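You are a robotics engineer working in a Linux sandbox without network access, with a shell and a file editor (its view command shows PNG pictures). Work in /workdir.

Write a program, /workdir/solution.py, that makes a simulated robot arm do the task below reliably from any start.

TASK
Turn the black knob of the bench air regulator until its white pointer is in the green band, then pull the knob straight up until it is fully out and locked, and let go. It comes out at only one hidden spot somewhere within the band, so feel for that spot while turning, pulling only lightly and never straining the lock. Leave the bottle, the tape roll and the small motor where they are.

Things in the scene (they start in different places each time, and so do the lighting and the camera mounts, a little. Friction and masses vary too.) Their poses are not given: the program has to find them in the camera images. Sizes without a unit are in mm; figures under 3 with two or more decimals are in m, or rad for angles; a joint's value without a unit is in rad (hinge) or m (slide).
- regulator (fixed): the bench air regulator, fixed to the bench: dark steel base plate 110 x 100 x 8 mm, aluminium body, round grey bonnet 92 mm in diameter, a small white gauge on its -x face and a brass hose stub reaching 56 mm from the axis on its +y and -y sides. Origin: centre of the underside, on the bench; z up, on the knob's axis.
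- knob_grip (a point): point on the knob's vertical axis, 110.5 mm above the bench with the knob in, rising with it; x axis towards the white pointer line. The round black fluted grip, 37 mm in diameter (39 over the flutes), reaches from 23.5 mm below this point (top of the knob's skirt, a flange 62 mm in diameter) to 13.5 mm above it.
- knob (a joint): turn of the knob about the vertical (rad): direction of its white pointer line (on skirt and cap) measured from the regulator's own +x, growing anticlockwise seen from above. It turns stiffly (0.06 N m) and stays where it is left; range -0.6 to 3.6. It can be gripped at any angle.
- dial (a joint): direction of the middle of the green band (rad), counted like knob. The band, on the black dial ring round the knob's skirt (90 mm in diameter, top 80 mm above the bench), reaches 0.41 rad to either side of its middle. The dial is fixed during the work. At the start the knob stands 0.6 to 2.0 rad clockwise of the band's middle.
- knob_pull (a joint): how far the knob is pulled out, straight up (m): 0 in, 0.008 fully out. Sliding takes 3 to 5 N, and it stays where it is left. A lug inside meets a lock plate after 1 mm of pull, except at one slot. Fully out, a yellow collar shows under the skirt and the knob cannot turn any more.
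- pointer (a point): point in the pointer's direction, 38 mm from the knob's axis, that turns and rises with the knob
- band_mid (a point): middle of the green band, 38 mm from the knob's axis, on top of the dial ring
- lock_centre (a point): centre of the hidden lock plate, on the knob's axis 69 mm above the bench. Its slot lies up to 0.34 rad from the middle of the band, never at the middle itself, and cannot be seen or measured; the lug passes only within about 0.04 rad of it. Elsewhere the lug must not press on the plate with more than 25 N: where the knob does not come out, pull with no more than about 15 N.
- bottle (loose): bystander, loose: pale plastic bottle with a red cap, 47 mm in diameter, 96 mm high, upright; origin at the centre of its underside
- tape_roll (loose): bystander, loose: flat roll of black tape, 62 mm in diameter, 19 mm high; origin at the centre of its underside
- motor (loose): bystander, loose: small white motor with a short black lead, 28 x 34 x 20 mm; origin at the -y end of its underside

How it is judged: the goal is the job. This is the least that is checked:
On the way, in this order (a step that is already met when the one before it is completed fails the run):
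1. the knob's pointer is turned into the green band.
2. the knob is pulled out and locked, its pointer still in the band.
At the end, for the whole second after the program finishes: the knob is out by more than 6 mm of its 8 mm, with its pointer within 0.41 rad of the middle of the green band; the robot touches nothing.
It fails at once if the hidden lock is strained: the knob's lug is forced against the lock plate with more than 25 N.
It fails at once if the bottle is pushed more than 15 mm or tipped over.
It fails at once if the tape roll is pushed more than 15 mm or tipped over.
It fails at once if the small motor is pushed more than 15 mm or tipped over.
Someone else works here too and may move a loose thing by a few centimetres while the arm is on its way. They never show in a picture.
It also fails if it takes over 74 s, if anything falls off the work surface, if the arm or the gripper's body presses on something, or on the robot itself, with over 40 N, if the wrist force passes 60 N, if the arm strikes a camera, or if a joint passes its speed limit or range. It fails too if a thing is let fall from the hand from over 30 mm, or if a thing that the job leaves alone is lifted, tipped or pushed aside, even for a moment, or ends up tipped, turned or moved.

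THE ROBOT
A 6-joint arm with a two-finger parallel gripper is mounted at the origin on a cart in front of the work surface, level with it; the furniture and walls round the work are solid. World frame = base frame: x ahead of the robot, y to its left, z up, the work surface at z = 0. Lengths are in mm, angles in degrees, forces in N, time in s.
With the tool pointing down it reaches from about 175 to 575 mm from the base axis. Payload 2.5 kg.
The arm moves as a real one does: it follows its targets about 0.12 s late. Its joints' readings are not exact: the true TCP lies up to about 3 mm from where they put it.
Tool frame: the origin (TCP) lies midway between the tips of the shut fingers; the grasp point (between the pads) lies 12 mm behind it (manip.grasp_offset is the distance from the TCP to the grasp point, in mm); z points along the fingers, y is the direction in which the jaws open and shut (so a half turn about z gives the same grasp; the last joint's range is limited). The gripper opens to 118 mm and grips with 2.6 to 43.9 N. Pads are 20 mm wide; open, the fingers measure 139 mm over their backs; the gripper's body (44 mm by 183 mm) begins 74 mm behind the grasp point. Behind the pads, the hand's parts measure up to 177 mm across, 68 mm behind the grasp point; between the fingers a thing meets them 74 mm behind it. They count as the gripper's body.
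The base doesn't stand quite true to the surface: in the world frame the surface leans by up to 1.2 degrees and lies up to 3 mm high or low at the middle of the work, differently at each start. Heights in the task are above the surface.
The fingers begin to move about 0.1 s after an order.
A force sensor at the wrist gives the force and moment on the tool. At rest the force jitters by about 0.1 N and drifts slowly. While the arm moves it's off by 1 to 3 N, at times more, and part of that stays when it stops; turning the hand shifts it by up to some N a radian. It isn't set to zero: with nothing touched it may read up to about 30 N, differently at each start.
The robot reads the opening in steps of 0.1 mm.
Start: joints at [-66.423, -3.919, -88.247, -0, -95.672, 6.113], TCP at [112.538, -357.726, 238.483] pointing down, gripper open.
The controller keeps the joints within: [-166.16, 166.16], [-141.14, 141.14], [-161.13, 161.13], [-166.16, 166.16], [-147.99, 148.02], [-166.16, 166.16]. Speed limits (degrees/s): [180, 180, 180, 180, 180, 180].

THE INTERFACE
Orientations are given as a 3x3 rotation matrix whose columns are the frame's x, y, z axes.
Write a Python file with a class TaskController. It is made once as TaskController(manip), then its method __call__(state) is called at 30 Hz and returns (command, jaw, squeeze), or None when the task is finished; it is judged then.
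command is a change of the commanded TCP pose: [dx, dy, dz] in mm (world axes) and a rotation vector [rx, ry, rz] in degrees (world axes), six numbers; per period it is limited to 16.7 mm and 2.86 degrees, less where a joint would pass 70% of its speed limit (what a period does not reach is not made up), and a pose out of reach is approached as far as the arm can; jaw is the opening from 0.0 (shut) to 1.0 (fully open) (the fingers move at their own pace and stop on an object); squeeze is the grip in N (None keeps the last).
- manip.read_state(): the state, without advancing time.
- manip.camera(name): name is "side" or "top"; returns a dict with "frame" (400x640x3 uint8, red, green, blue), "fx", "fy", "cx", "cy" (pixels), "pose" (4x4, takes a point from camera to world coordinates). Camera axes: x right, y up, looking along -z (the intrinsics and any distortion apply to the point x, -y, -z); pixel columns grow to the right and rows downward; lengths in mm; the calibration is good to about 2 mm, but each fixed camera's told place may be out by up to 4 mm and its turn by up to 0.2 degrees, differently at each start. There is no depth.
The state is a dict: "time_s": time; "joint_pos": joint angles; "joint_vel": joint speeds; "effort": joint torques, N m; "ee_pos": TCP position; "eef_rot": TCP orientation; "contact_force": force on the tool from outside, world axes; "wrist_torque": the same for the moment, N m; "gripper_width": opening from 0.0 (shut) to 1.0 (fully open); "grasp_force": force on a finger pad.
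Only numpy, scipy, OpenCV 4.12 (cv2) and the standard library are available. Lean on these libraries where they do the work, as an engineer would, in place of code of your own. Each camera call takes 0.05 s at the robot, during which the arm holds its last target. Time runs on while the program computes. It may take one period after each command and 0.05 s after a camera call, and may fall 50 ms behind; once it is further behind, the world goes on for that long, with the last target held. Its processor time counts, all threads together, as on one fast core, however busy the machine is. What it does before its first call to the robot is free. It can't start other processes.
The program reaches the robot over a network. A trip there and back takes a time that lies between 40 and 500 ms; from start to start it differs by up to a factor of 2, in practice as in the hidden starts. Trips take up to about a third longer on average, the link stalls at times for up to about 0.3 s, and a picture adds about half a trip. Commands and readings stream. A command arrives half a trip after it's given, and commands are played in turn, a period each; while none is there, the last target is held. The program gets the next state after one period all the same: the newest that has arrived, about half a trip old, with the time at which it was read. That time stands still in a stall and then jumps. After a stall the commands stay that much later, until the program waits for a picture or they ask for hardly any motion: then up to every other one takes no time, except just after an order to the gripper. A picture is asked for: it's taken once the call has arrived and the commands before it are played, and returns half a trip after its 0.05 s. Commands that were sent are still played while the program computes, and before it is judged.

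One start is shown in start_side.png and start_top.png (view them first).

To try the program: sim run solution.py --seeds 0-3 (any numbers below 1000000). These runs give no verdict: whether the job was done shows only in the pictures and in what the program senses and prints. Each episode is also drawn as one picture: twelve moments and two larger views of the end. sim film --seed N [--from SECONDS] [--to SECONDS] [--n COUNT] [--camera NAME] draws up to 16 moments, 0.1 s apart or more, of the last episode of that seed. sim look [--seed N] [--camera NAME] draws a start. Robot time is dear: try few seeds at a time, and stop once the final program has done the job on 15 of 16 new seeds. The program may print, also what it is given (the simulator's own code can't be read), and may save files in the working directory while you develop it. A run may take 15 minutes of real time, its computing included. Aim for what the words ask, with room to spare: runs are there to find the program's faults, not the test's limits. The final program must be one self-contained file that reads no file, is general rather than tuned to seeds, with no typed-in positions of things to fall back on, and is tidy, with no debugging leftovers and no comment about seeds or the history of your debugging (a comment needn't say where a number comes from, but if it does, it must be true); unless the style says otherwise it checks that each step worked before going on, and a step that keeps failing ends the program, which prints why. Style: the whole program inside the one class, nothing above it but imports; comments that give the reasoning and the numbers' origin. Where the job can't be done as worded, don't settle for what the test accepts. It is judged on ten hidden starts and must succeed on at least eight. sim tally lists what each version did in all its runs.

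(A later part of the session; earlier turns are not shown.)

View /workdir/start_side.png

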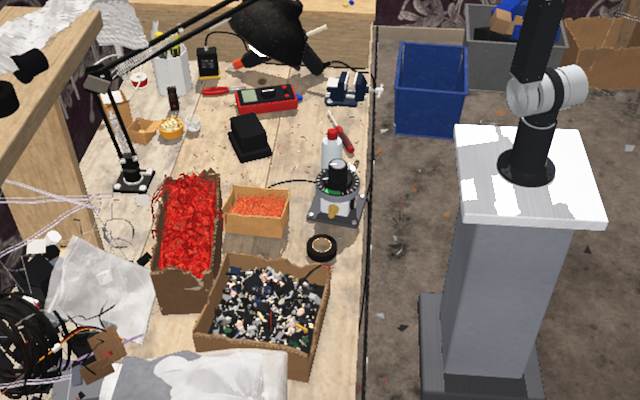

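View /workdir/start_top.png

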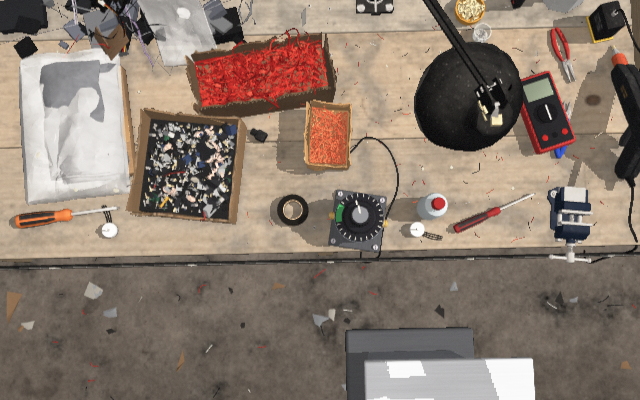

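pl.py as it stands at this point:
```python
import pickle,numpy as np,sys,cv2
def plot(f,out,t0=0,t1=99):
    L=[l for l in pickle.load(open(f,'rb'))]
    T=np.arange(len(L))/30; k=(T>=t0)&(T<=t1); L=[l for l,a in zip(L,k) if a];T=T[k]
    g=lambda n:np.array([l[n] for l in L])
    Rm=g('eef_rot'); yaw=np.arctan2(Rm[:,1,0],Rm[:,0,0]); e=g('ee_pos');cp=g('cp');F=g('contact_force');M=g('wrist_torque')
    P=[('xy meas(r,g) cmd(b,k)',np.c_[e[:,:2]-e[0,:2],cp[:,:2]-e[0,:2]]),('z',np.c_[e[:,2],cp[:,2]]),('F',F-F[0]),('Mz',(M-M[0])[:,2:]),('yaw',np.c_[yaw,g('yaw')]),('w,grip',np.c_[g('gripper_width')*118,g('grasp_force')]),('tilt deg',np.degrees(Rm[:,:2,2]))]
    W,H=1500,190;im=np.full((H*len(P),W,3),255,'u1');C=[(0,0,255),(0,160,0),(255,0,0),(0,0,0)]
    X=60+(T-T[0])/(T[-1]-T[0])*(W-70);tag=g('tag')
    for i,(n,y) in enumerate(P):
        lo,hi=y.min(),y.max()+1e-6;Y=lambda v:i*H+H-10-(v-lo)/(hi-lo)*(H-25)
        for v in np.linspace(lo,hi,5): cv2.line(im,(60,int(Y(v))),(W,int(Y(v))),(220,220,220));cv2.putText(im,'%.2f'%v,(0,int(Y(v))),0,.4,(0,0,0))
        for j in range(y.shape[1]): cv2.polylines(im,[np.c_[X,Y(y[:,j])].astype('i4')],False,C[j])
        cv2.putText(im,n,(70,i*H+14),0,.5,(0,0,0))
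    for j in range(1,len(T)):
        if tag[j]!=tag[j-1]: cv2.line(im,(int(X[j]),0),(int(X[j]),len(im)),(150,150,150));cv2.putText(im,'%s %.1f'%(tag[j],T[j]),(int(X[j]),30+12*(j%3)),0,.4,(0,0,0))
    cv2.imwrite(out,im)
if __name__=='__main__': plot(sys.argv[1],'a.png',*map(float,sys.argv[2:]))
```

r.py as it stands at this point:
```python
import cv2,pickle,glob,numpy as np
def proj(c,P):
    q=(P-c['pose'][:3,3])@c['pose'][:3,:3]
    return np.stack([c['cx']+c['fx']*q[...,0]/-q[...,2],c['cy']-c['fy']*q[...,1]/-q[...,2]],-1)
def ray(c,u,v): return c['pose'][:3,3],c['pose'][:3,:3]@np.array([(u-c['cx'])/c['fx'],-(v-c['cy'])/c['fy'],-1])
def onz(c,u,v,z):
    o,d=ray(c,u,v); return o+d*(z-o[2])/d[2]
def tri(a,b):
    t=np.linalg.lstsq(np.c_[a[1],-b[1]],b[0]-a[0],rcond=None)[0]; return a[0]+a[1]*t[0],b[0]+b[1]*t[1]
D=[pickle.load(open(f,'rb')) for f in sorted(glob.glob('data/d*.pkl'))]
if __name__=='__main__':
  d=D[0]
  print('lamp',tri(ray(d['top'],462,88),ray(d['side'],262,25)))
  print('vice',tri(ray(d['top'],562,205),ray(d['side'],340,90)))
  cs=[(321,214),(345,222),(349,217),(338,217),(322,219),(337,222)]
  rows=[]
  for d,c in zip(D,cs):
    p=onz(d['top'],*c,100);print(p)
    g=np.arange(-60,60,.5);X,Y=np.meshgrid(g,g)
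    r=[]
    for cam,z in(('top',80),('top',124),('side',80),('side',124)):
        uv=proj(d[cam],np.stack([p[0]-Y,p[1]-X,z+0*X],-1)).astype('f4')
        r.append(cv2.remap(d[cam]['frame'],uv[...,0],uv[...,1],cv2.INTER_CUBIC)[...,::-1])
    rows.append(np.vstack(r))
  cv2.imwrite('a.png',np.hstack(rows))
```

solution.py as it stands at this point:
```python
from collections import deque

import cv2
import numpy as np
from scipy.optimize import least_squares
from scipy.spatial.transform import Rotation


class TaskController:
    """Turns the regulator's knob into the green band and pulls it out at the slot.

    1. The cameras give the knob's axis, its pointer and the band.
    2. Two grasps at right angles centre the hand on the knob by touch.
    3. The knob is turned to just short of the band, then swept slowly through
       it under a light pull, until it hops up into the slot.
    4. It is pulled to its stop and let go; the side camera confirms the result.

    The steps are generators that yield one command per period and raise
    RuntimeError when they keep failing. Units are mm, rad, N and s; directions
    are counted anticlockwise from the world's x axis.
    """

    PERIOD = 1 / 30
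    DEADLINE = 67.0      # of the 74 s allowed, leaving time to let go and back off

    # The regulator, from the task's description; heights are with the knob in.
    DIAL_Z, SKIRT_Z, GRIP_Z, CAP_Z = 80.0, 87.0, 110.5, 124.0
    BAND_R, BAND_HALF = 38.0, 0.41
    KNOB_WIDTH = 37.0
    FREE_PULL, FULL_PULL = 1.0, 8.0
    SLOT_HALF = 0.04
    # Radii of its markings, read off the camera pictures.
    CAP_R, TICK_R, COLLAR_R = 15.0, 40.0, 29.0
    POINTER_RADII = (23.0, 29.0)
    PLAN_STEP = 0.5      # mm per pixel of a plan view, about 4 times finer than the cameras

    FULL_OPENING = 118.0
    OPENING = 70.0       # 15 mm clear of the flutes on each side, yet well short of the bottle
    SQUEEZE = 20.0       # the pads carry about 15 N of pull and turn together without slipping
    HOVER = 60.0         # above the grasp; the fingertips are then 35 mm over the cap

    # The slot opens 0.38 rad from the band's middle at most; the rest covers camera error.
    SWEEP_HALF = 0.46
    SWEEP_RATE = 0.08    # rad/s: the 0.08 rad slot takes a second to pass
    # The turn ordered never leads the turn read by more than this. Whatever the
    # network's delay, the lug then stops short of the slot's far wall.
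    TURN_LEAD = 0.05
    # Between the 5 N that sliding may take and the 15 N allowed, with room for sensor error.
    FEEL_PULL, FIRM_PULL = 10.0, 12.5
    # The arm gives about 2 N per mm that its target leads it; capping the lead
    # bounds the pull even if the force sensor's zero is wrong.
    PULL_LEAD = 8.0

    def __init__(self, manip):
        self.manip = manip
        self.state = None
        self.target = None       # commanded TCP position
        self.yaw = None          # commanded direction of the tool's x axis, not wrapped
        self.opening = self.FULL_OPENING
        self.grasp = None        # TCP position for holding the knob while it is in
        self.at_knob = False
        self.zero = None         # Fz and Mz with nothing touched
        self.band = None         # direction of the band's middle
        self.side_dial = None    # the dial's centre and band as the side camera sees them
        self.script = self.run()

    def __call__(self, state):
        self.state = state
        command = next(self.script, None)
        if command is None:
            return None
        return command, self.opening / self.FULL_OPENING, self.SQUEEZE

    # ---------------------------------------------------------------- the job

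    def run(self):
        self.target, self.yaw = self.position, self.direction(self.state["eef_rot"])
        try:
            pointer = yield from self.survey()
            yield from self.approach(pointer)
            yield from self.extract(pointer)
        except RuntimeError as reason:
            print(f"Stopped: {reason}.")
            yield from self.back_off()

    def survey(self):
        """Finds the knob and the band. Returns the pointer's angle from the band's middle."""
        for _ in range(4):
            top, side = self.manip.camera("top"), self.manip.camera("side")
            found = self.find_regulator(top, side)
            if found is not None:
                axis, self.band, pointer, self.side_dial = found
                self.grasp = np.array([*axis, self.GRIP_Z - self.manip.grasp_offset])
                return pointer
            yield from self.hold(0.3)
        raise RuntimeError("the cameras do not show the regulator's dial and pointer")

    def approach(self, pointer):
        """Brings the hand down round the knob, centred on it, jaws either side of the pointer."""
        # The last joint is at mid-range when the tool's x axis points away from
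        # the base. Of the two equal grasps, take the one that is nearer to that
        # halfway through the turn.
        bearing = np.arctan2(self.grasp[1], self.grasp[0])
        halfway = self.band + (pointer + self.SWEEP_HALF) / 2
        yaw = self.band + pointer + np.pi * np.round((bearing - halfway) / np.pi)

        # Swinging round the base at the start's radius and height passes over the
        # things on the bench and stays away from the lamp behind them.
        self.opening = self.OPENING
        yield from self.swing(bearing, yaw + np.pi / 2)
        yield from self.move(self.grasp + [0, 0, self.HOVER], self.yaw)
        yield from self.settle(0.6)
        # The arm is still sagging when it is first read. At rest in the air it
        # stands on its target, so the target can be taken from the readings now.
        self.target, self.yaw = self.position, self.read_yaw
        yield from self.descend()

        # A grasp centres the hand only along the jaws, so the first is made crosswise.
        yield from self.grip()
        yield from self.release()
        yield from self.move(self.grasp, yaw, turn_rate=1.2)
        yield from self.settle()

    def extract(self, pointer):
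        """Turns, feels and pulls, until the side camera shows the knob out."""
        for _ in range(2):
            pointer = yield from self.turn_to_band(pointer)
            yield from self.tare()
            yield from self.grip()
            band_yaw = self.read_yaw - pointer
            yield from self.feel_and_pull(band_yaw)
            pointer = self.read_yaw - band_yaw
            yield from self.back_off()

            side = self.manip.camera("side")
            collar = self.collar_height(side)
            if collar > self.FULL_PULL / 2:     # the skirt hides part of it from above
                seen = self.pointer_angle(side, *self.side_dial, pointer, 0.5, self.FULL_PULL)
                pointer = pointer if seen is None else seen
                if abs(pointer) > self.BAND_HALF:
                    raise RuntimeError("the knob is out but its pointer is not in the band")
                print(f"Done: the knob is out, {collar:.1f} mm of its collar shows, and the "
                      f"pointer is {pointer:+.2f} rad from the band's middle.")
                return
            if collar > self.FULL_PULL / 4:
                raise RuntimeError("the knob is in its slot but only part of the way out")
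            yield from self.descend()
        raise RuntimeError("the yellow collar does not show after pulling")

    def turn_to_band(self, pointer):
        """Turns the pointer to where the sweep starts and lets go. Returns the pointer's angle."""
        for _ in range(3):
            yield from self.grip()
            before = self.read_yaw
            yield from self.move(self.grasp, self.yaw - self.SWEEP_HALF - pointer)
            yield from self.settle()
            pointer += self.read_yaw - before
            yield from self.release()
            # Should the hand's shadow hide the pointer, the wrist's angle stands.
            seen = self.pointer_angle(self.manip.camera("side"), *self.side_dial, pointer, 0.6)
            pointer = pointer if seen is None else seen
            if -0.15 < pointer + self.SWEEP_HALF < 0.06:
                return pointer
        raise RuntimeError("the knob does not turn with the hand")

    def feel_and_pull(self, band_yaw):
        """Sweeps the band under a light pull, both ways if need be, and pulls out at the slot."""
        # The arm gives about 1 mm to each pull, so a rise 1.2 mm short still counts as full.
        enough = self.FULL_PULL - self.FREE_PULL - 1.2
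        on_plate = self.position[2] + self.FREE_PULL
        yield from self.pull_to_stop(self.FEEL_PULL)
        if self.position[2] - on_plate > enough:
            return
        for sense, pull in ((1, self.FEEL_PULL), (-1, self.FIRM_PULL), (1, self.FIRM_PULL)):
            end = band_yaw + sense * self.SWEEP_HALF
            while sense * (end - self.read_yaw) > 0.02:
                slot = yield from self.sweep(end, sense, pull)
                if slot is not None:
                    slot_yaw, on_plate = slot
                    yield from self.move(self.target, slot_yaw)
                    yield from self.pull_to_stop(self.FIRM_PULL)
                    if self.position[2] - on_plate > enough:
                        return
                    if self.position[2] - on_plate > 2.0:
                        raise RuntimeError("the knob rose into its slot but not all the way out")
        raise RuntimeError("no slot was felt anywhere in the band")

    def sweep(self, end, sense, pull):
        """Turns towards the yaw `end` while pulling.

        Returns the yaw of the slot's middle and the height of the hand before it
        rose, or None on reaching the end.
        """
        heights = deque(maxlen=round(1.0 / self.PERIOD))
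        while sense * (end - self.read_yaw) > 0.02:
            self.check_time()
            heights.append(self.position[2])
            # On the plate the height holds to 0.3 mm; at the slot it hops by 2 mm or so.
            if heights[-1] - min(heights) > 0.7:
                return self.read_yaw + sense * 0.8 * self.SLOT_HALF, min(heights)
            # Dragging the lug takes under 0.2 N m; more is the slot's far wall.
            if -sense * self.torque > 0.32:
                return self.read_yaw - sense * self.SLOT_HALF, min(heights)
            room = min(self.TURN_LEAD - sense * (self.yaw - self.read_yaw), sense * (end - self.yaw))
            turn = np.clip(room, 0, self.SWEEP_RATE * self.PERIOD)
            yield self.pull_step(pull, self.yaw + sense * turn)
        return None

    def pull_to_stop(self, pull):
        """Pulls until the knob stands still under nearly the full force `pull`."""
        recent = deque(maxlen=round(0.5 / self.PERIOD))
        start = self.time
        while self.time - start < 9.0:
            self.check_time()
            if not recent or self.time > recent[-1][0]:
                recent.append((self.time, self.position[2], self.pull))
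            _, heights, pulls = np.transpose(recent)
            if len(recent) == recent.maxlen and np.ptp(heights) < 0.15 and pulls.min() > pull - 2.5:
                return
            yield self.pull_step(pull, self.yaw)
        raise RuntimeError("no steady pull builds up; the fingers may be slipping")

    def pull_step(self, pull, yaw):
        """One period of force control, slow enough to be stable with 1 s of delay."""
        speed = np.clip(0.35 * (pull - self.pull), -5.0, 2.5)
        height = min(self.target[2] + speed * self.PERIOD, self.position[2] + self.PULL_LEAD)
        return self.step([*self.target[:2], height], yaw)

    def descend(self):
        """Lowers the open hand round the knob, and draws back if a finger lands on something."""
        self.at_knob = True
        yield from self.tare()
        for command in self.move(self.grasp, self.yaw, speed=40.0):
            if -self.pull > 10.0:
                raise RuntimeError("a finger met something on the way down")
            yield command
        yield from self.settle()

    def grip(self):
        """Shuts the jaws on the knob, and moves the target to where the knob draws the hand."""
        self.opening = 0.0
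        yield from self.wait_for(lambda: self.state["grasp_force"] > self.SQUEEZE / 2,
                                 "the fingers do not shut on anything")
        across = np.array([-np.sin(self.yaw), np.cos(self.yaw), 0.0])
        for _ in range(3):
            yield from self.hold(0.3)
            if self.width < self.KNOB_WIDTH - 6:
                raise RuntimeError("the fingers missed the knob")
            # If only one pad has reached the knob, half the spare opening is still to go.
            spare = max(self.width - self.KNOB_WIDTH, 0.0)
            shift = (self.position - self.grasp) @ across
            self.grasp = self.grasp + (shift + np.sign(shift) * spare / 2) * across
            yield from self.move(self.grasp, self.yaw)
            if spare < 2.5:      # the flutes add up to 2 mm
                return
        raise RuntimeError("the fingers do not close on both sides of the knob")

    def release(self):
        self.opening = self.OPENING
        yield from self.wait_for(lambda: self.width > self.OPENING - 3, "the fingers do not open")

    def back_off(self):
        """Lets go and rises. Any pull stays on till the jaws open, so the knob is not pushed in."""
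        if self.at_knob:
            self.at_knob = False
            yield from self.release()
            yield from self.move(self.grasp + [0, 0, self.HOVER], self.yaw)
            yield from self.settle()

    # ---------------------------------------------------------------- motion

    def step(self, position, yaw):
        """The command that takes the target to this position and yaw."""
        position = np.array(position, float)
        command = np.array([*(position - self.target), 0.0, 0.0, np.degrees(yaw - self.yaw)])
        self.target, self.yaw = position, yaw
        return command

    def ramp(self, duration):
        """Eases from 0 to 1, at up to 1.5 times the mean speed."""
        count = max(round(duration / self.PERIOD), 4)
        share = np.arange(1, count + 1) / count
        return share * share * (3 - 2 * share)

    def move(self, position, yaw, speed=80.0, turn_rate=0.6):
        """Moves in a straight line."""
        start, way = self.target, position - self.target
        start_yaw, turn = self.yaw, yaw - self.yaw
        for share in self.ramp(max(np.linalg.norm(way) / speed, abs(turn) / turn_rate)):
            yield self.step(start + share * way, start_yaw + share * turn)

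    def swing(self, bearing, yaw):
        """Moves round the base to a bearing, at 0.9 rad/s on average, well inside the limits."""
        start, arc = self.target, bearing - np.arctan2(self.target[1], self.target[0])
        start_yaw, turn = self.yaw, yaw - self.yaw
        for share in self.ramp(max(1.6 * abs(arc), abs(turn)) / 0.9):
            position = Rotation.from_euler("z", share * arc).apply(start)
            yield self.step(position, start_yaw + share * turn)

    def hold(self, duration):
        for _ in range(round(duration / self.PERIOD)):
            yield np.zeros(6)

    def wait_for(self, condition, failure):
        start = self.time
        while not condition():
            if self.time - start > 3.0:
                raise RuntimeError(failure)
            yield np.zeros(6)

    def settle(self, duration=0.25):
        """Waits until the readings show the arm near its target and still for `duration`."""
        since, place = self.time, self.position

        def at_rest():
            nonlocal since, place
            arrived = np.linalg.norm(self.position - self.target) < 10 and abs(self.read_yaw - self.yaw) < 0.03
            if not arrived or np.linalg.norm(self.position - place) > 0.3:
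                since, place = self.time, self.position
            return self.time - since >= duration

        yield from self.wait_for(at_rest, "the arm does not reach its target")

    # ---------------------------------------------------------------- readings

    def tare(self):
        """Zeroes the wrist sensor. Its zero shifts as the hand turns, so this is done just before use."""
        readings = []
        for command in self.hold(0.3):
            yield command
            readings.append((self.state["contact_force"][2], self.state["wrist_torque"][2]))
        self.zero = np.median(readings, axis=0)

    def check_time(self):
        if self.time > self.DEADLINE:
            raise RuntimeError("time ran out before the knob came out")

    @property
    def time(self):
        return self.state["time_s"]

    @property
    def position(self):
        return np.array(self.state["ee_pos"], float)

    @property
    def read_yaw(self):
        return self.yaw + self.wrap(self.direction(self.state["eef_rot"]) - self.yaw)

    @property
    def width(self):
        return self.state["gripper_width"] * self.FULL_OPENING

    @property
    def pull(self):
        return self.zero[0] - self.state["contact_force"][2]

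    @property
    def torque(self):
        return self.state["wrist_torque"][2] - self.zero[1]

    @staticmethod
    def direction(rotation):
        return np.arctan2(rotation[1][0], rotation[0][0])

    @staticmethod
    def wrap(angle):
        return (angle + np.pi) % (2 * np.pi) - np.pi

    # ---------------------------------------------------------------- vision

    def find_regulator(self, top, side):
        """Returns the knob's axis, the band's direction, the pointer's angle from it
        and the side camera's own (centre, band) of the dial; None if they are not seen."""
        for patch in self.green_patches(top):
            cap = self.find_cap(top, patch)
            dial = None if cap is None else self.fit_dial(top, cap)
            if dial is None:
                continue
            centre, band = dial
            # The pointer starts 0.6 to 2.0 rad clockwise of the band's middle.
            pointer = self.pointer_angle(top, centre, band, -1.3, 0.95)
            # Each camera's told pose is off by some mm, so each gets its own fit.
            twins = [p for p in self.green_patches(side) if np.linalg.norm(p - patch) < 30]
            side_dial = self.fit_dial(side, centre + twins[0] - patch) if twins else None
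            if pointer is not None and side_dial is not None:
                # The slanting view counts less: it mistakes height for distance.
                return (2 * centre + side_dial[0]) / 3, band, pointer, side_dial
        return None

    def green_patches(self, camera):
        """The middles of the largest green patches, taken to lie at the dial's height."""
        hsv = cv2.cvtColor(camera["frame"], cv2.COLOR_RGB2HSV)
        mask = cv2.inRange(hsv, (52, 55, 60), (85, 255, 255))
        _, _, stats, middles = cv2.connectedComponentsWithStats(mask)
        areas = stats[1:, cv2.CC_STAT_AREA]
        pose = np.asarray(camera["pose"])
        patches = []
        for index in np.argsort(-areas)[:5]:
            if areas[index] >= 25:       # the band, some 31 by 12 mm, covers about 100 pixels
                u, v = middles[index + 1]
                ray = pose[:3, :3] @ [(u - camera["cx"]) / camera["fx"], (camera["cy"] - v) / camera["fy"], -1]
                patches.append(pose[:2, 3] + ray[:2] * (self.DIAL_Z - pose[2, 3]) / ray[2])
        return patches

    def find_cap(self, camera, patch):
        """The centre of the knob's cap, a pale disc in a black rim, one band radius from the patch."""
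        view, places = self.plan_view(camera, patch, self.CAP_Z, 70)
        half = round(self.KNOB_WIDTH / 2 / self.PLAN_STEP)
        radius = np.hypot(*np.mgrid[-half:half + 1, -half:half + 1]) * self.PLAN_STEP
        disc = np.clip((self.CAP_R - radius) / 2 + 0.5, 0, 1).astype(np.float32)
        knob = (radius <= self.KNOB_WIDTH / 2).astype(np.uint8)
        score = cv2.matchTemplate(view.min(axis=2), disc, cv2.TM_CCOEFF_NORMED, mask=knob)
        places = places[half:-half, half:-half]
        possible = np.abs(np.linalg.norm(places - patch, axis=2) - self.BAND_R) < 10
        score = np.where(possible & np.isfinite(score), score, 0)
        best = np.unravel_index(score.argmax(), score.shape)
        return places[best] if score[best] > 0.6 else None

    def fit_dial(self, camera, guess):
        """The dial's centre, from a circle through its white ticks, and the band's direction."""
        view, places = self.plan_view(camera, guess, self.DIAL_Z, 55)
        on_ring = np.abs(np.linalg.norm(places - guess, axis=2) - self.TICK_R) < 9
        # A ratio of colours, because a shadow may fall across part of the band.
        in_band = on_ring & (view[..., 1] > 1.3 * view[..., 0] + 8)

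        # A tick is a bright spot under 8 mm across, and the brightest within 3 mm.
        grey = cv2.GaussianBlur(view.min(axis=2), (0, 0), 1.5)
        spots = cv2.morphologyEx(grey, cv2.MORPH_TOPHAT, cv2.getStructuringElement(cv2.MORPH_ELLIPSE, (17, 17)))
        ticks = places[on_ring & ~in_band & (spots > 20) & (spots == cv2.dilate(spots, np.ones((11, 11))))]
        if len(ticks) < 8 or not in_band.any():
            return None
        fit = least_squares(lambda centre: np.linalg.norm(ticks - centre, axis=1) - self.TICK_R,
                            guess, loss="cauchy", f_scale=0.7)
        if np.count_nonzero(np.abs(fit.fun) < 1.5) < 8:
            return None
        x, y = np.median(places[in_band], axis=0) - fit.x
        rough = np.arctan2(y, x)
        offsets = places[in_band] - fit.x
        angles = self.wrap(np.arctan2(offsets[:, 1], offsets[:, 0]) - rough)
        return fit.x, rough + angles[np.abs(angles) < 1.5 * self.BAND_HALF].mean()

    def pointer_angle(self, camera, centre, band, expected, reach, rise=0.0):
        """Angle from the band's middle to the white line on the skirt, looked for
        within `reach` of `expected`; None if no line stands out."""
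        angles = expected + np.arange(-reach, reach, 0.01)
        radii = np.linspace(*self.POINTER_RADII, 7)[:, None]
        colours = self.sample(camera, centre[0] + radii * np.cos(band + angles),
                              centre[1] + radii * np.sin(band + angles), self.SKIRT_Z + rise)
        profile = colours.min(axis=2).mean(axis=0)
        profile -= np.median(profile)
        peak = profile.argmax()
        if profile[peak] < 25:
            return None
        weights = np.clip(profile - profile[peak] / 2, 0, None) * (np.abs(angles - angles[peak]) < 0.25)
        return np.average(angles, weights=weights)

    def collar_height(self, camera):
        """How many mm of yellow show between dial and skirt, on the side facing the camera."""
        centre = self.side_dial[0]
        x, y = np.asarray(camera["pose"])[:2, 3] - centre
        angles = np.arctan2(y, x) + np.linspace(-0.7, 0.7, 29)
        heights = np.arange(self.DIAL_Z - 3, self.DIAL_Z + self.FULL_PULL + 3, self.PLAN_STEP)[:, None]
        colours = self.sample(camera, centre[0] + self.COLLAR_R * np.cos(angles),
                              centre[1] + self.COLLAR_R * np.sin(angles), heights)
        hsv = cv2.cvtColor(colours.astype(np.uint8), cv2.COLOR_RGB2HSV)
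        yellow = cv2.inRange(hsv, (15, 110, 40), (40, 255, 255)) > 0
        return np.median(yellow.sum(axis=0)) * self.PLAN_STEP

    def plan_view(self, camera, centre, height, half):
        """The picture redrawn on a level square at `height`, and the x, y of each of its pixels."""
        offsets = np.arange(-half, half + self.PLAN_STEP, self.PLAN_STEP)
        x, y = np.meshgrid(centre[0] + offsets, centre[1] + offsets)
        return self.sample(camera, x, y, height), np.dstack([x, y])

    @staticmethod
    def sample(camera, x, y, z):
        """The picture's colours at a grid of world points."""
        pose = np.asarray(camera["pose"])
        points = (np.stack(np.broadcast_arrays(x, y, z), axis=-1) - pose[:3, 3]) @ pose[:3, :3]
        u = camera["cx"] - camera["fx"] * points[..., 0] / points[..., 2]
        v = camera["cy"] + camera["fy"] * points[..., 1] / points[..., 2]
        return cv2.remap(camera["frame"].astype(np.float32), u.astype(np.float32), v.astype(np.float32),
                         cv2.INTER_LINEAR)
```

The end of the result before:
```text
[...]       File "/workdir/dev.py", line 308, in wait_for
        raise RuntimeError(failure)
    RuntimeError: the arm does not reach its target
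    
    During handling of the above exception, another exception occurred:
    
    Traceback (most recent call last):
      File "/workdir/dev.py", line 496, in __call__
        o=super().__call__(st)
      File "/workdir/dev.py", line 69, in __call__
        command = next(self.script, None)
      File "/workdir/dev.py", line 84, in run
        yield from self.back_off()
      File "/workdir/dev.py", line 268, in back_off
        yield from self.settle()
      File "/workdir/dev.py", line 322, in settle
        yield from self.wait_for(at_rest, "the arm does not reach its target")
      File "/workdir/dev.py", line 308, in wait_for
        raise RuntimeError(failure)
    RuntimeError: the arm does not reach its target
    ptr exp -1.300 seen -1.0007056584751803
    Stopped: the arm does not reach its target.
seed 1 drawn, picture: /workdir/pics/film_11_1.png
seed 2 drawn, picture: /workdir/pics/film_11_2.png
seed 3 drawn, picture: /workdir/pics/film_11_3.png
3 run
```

```bash
cd /workdir; python3 - <<'E'
s=open('solution.py').read()
s=s.replace("yield from self.move(self.grasp, yaw, turn_rate=1.2)","yield from self.move(self.grasp, yaw, turn_rate=self.FREE_TURN_RATE)")
s=s.replace('''    HOVER =''','''    FREE_TURN_RATE = 0.9  # rad/s on average; its peak stays under the 2.86 degrees a period
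    HOVER =''')
s=s.replace('''"""Moves round the base to a bearing, at 0.9 rad/s on average, well inside the limits."""''','''"""Moves round the base to a bearing, at about 0.2 m/s."""''')
s=s.replace("self.ramp(max(1.6 * abs(arc), abs(turn)) / 0.9)","self.ramp(max(abs(arc) / 0.55, abs(turn) / self.FREE_TURN_RATE))")
s=s.replace('''            print(f"Stopped: {reason}.")
            yield from self.back_off()
''','''            print(f"Stopped: {reason}.")
            with suppress(RuntimeError):
                yield from self.back_off()
''').replace("from collections import deque\n","from collections import deque\nfrom contextlib import suppress\n")
open('solution.py','w').write(s)
E
cat solution.py wrap.txt > dev.py; sim run dev.py --seeds 1-2; f=$(ls -t data/L*.pkl|head -2); set -- $f; python3 pl.py $1 6; cp a.png b.png; python3 pl.py $2 6
```

View /workdir/a.png

View /workdir/b.png

```text
seed 1: ran (28.41 s)
  peaks (forces smoothed over 0.04 s; joint_speed as a share of its limit): {'wrist_N': 12.25, 'joint_speed': 0.44}
  printed:
    ptr exp -1.300 seen -1.6253485478983807
    ptr exp -0.459 seen -0.4837531939146293
    ptr exp -0.252 seen -0.24005559384959432
    Done: the knob is out, 11.5 mm of its collar shows, and the pointer is -0.24 rad from the band's middle.
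    /workdir/data/L33223
seed 2: ran (30.92 s)
  peaks (forces smoothed over 0.04 s; joint_speed as a share of its limit): {'wrist_N': 15.66, 'joint_speed': 0.44}
  printed:
    ptr exp -1.300 seen -1.5835911421288555
    ptr exp -0.462 seen -0.46667447228122727
    ptr exp -0.179 seen -0.19474861966210372
    Done: the knob is out, 10.0 mm of its collar shows, and the pointer is -0.19 rad from the band's middle.
    /workdir/data/L28865
seed 1 drawn, picture: /workdir/pics/film_13_1.png
seed 2 drawn, picture: /workdir/pics/film_13_2.png
2 run
```

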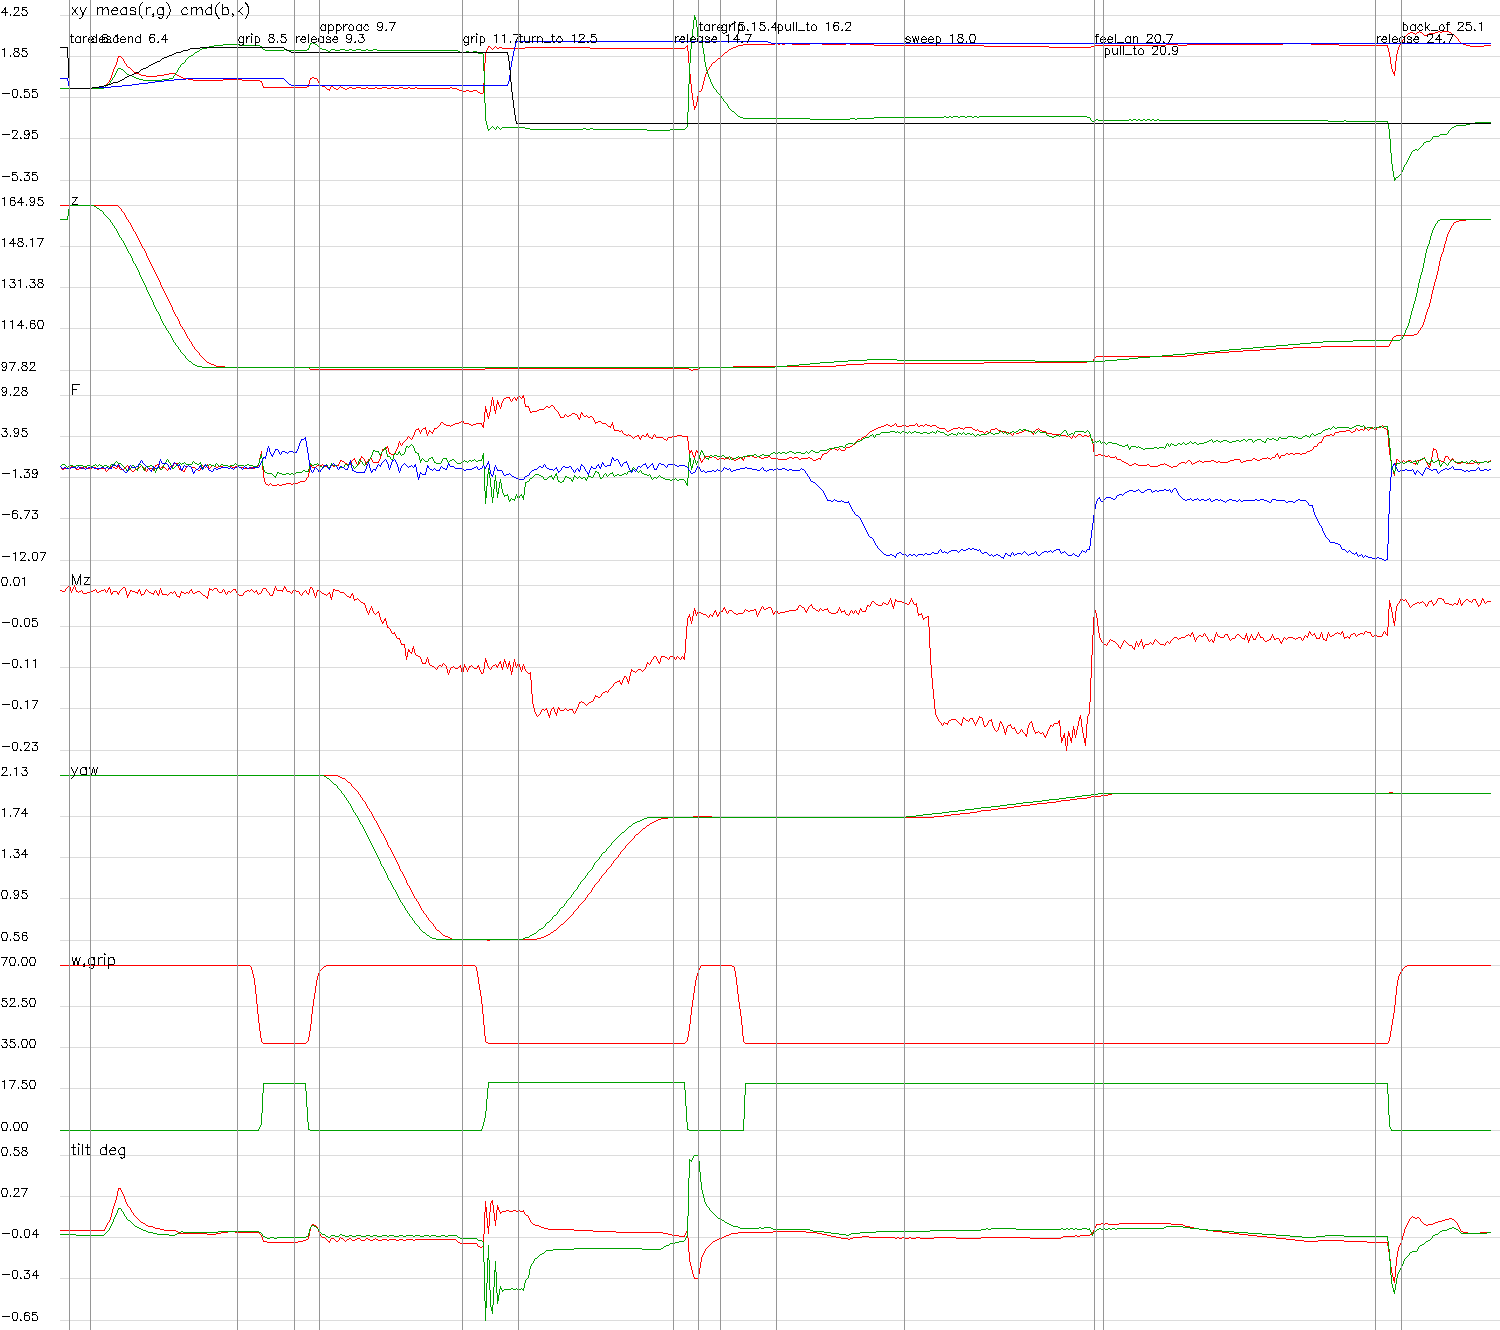

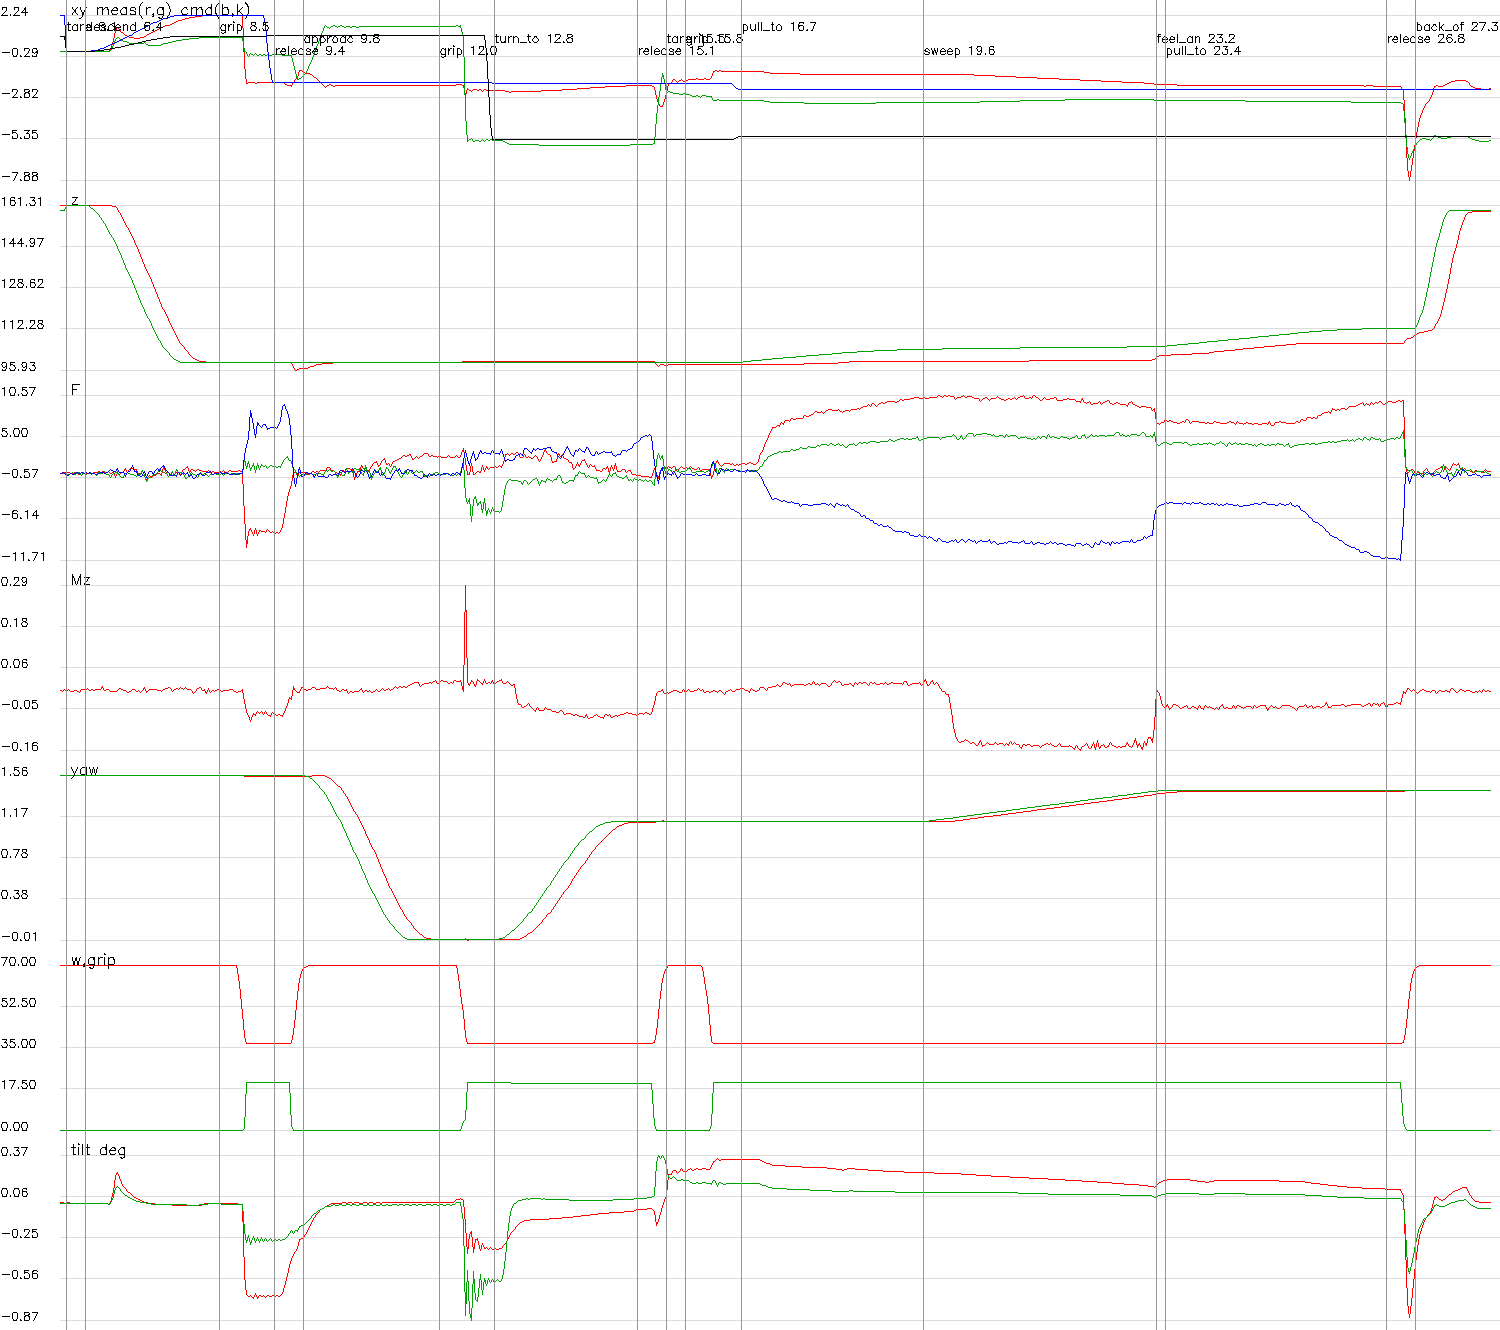

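```bash
cd /workdir; cat > summ.py <<'E'
import pickle,sys,numpy as np,cv2
from r import proj
ims=[]
for f in sys.argv[1:]:
    L=pickle.load(open(f,'rb'));pics,sd=pickle.load(open(f[:-3]+'pic','rb'))
    k=[l for l in L if l['tag'] in('sweep','pull_to','feel_an')]
    if k:
      z=np.array([l['ee_pos'][2] for l in k]);F=np.array([l['zero'][0]-l['contact_force'][2] for l in k]);M=np.array([l['wrist_torque'][2]-l['zero'][1] for l in k]);lead=np.array([l['cp'][2] for l in k])-z
      sw=np.array([l['tag']=='sweep' for l in k]); zs=z[sw]
      t=np.array([l['time_s'] for l in L])
      print(f,'rise %.1f maxF %.1f sweepF %.1f..%.1f maxM %.2f lead %.1f creep %.2f nsweep %d stall %.2f'%(z[-1]-z[0],F.max(),F[sw][:-8].min(),F[sw].max(),abs(M).max(),lead.max(),np.ptp(zs[:-15]),(np.diff(sw*1)==1).sum(),np.diff(t).max()))
    u,v=proj(pics[-1],np.r_[sd[0],95]).astype(int)
    ims.append(np.vstack([cv2.resize(p['frame'][v-40:v+40,u-40:u+40,::-1],None,fx=4,fy=4,interpolation=cv2.INTER_CUBIC) for p in pics[-2:]]))
cv2.imwrite('z.png',np.hstack(ims))
E
python3 summ.py data/L*.pkl
```

View /workdir/z.png

View /workdir/pics/film_13_1.png

```text
data/L28865.pkl rise 8.2 maxF 11.3 sweepF 8.4..9.8 maxM 0.16 lead 6.0 creep 0.31 nsweep 1 stall 0.51
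data/L33223.pkl rise 8.2 maxF 11.2 sweepF 10.0..11.2 maxM 0.20 lead 2.5 creep 0.26 nsweep 1 stall 0.34
```

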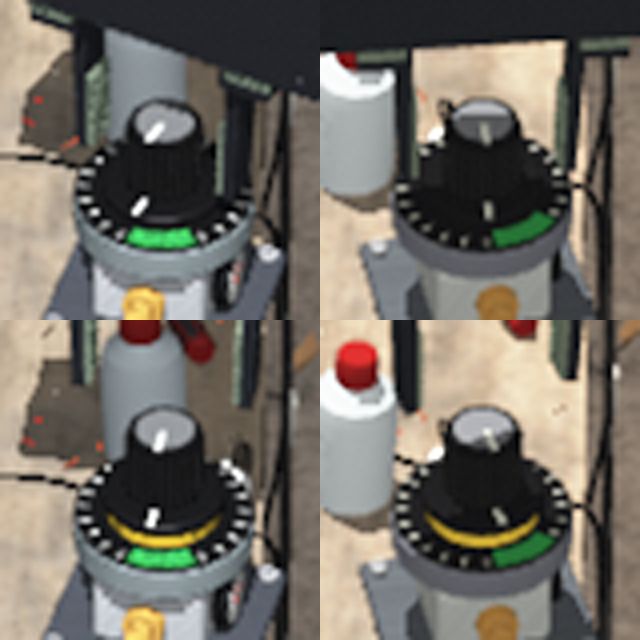

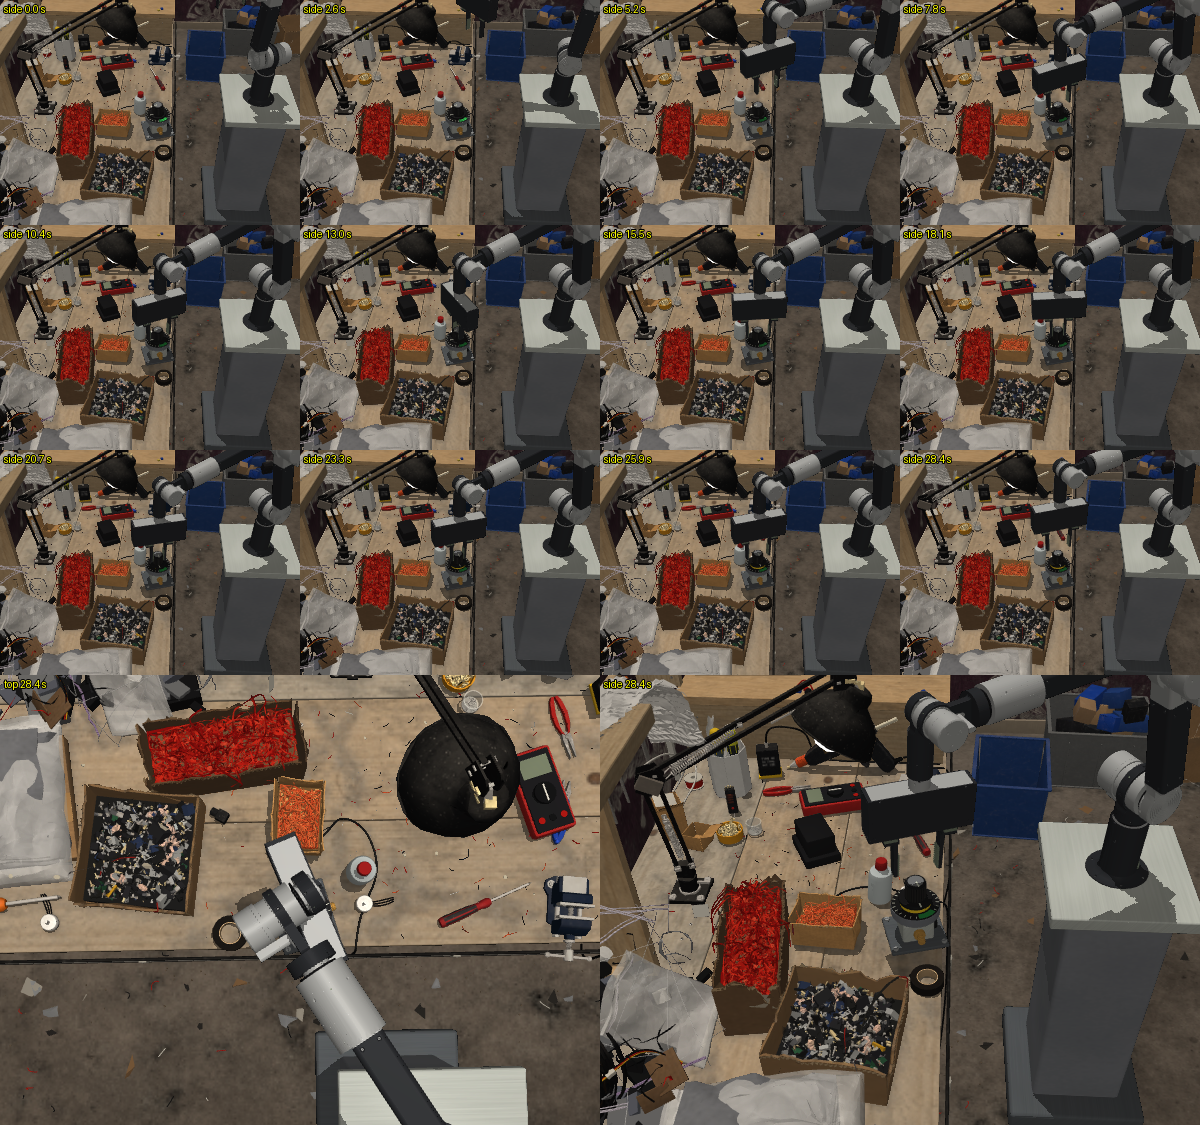

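```bash
cd /workdir; python3 - <<'E'
s=open('solution.py').read()
def rep(a,b):
    global s
    assert s.count(a)==1,a
    s=s.replace(a,b)
a=s.index("    def feel_and_pull");b=s.index("    def pull_step")
s=s[:a]+'''    def feel_and_pull(self, band_yaw):
        """Sweeps the band under a light pull, both ways if need be, and pulls out at the slot."""
        gripped = self.position[2]
        yield from self.pull_to_stop(self.FEEL_PULL)
        # Normally the lug now rests on the plate. Should it have been under the
        # slot already, the knob has come up by more than its free pull.
        if self.position[2] - gripped > 3 * self.FREE_PULL:
            yield from self.pull_out(gripped + self.FREE_PULL)
            return
        on_plate = self.position[2]
        for sense, pull in ((1, self.FEEL_PULL), (-1, self.FIRM_PULL), (1, self.FIRM_PULL)):
            end = band_yaw + sense * self.SWEEP_HALF
            while (slot_yaw := (yield from self.sweep(end, sense, pull))) is not None:
                yield from self.move(self.target, slot_yaw)
                if (yield from self.pull_out(on_plate)):
                    return
        raise RuntimeError("no slot was felt anywhere in the band")

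    def sweep(self, end, sense, pull):
        """Turns towards the yaw `end` while pulling. Returns the yaw of the slot's middle, or None."""
        heights = deque(maxlen=round(1.0 / self.PERIOD))
        while sense * (end - self.read_yaw) > 0.02:
            self.check_time()
            heights.append(self.position[2])
            # On the plate the height holds to a few tenths of a mm; at the slot's
            # near edge it hops by about 2 mm, and the turn has run on a little.
            if heights[-1] - min(heights) > 0.7:
                return self.read_yaw + sense * 0.8 * self.SLOT_HALF
            # Dragging the lug over the plate takes about 0.2 N m; twice that is the slot's far wall.
            if -sense * self.torque > 0.4:
                return self.read_yaw - sense * self.SLOT_HALF
            room = min(self.TURN_LEAD - sense * (self.yaw - self.read_yaw), sense * (end - self.yaw))
            turn = np.clip(room, 0, self.SWEEP_RATE * self.PERIOD)
            yield self.pull_step(pull, self.yaw + sense * turn)
        return None

    def pull_out(self, on_plate):
        """Pulls the knob to its stop. Returns False if the lug is still under the plate."""
        for _ in range(3):
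            yield from self.pull_to_stop(self.FIRM_PULL)
            rise = self.position[2] - on_plate
            if rise > self.FULL_PULL - self.FREE_PULL - 0.7:     # allowing for the readings' error
                return True
            if rise < 2.0:
                return False
            # Stuck halfway, the lug is binding on a wall of the slot: give way to the torque.
            yield from self.move(self.target, self.yaw + np.sign(self.torque) * self.SLOT_HALF / 2)
            yield from self.hold(0.5)
        raise RuntimeError("the knob rose into its slot but not all the way out")

    def pull_to_stop(self, pull):
        """Pulls until the knob stands still under nearly the full force `pull`."""
        recent = deque(maxlen=round(0.5 / self.PERIOD))
        start = self.time
        while self.time - start < 9.0:
            self.check_time()
            if not recent or self.time > recent[-1][0]:      # a stalled link repeats its reading
                recent.append((self.time, self.position[2], self.pull))
            _, heights, pulls = np.transpose(recent)
            # With the lead used up, anything clearly over the 5 N of sliding has to do.
            capped = self.target[2] - self.position[2] > self.PULL_LEAD - 0.2
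            enough = 7.0 if capped else pull - 2.5
            if len(recent) == recent.maxlen and np.ptp(heights) < 0.15 and pulls.min() > enough:
                return
            yield self.pull_step(pull, self.yaw)
        raise RuntimeError("no steady pull builds up; the fingers may be slipping")

'''+s[b:]
rep("PULL_LEAD = 8.0","PULL_LEAD = 9.0")
a=s.index("            collar = self.collar_height(side)");b=s.index("    def turn_to_band")
s=s[:a]+'''            if self.collar_shows(side):
                seen = self.pointer_angle(side, *self.side_dial, pointer, 0.5, self.FULL_PULL)
                pointer = pointer if seen is None else seen
                if abs(pointer) > self.BAND_HALF:
                    raise RuntimeError("the knob is out but its pointer does not seem to be in the band")
                print(f"Done: the knob rose {rise:.1f} mm, its yellow collar shows, and the "
                      f"pointer is {pointer:+.2f} rad from the band's middle.")
                return
            # A knob that is out is locked and must not be turned again.
            if self.pointer_angle(side, *self.side_dial, pointer, 0.5) is None or rise > self.FULL_PULL:
                raise RuntimeError("the knob was felt to come out, but its yellow collar does not show")
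'''+s[b:]
a=s.index("    def extract");b=s.index("    def turn_to_band")
s=s[:a]+'''    def extract(self, pointer):
        """Turns the knob to the band, pulls it out at the slot and lets go. Returns the pointer's angle."""
        pointer = yield from self.turn_to_band(pointer)
        yield from self.tare()
        yield from self.grip()
        band_yaw, gripped = self.read_yaw - pointer, self.position[2]
        yield from self.feel_and_pull(band_yaw)
        pointer = self.read_yaw - band_yaw
        print(f"The knob rose {self.position[2] - gripped:.1f} mm and stopped under a pull of {self.pull:.0f} N.")
        yield from self.back_off()
        return pointer

    def confirm(self, pointer):
        """Checks in the side camera that the knob has stayed out, with its pointer in the band."""
        side = self.manip.camera("side")
        if not self.collar_shows(side):
            raise RuntimeError("the knob was felt to come out, but its yellow collar does not show")
        seen = self.pointer_angle(side, *self.side_dial, pointer, 0.5, self.FULL_PULL)
        pointer = pointer if seen is None else seen
        if abs(pointer) > self.BAND_HALF:
            raise RuntimeError("the knob is out, but its pointer seems to be outside the band")
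        print(f"Done: the collar shows and the pointer is {pointer:+.2f} rad from the band's middle.")

'''+s[b:]
rep("            yield from self.extract(pointer)\n","            pointer = yield from self.extract(pointer)\n            self.confirm(pointer)\n")
rep('''    def collar_height(self, camera):
        """How many mm of yellow show between dial and skirt, on the side facing the camera."""''','''    def collar_shows(self, camera):
        """Whether a broad yellow strip shows between dial and skirt, on the side facing the camera."""''')
rep("        return np.median(yellow.sum(axis=0)) * self.PLAN_STEP\n","        return np.median(yellow.sum(axis=0)) * self.PLAN_STEP > 0.75 * self.FULL_PULL\n")
rep("Lowers the open hand round the knob, and draws back if a finger lands on something.","Lowers the open hand round the knob, and gives up if a finger lands on something.")
open('solution.py','w').write(s)
E
cat solution.py wrap.txt > dev.py; cp dev.py dev2.py; cat >> dev2.py <<'E'
    def sweep(s,end,sense,pull):
        if pull==s.FEEL_PULL:
            yield from s.move(s.grasp-[0,0,1],s.yaw); yield from s.hold(1.5)
            yield from s.move(s.target,end); yield from s.settle(); print('skipped first pass',s.time); return None
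        return (yield from super().sweep(end,sense,pull))
E
rm data/L*; sim run dev2.py --seeds 3;  sim run dev.py --seeds 30-31; python3 summ.py data/L*.pkl
```

View /workdir/z.png

```text
seed 3: ran (37.28 s)
  peaks (forces smoothed over 0.04 s; joint_speed as a share of its limit): {'wrist_N': 13.77, 'joint_speed': 0.44}
  printed:
    ptr exp -1.300 seen -1.0007056584751803
    ptr exp -0.462 seen -0.5068016357697784
    skipped first pass 20.9167
    The knob rose 8.2 mm and stopped under a pull of 11 N.
    ptr exp -0.244 seen -0.22264720857319675
    Done: the collar shows and the pointer is -0.22 rad from the band's middle.
    /workdir/data/L28108
seed 3 drawn, picture: /workdir/pics/film_14_3.png
1 run
seed 30: ran (29.12 s)
  peaks (forces smoothed over 0.04 s; joint_speed as a share of its limit): {'wrist_N': 13.25, 'joint_speed': 0.44}
  printed:
    ptr exp -1.300 seen -1.6334039876733573
    ptr exp -0.459 seen -0.430781235105728
    The knob rose 8.2 mm and stopped under a pull of 13 N.
    ptr exp -0.131 seen -0.12887555793688632
    Done: the collar shows and the pointer is -0.13 rad from the band's middle.
    /workdir/data/L25558
seed 31: ran (27.74 s)
  peaks (forces smoothed over 0.04 s; joint_speed as a share of its limit): {'wrist_N': 13.1, 'joint_speed': 0.44}
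  printed:
    ptr exp -1.300 seen -1.698856174736754
    ptr exp -0.462 seen -0.5048783849511229
    The knob rose 8.2 mm and stopped under a pull of 11 N.
    ptr exp -0.354 seen -0.3468353876283846
    Done: the collar shows and the pointer is -0.35 rad from the band's middle.
    /workdir/data/L25021
seed 30 drawn, picture: /workdir/pics/film_16_30.png
seed 31 drawn, picture: /workdir/pics/film_16_31.png
2 run
data/L25021.pkl rise 8.2 maxF 11.3 sweepF 8.5..9.6 maxM 0.20 lead 3.7 creep 0.19 nsweep 1 stall 0.36
data/L25558.pkl rise 8.2 maxF 13.4 sweepF 8.9..10.5 maxM 0.17 lead 1.8 creep 0.10 nsweep 1 stall 0.36
data/L28108.pkl rise 8.2 maxF 13.1 sweepF -4.9..13.1 maxM 0.24 lead 3.4 creep 1.90 nsweep 2 stall 0.34
```

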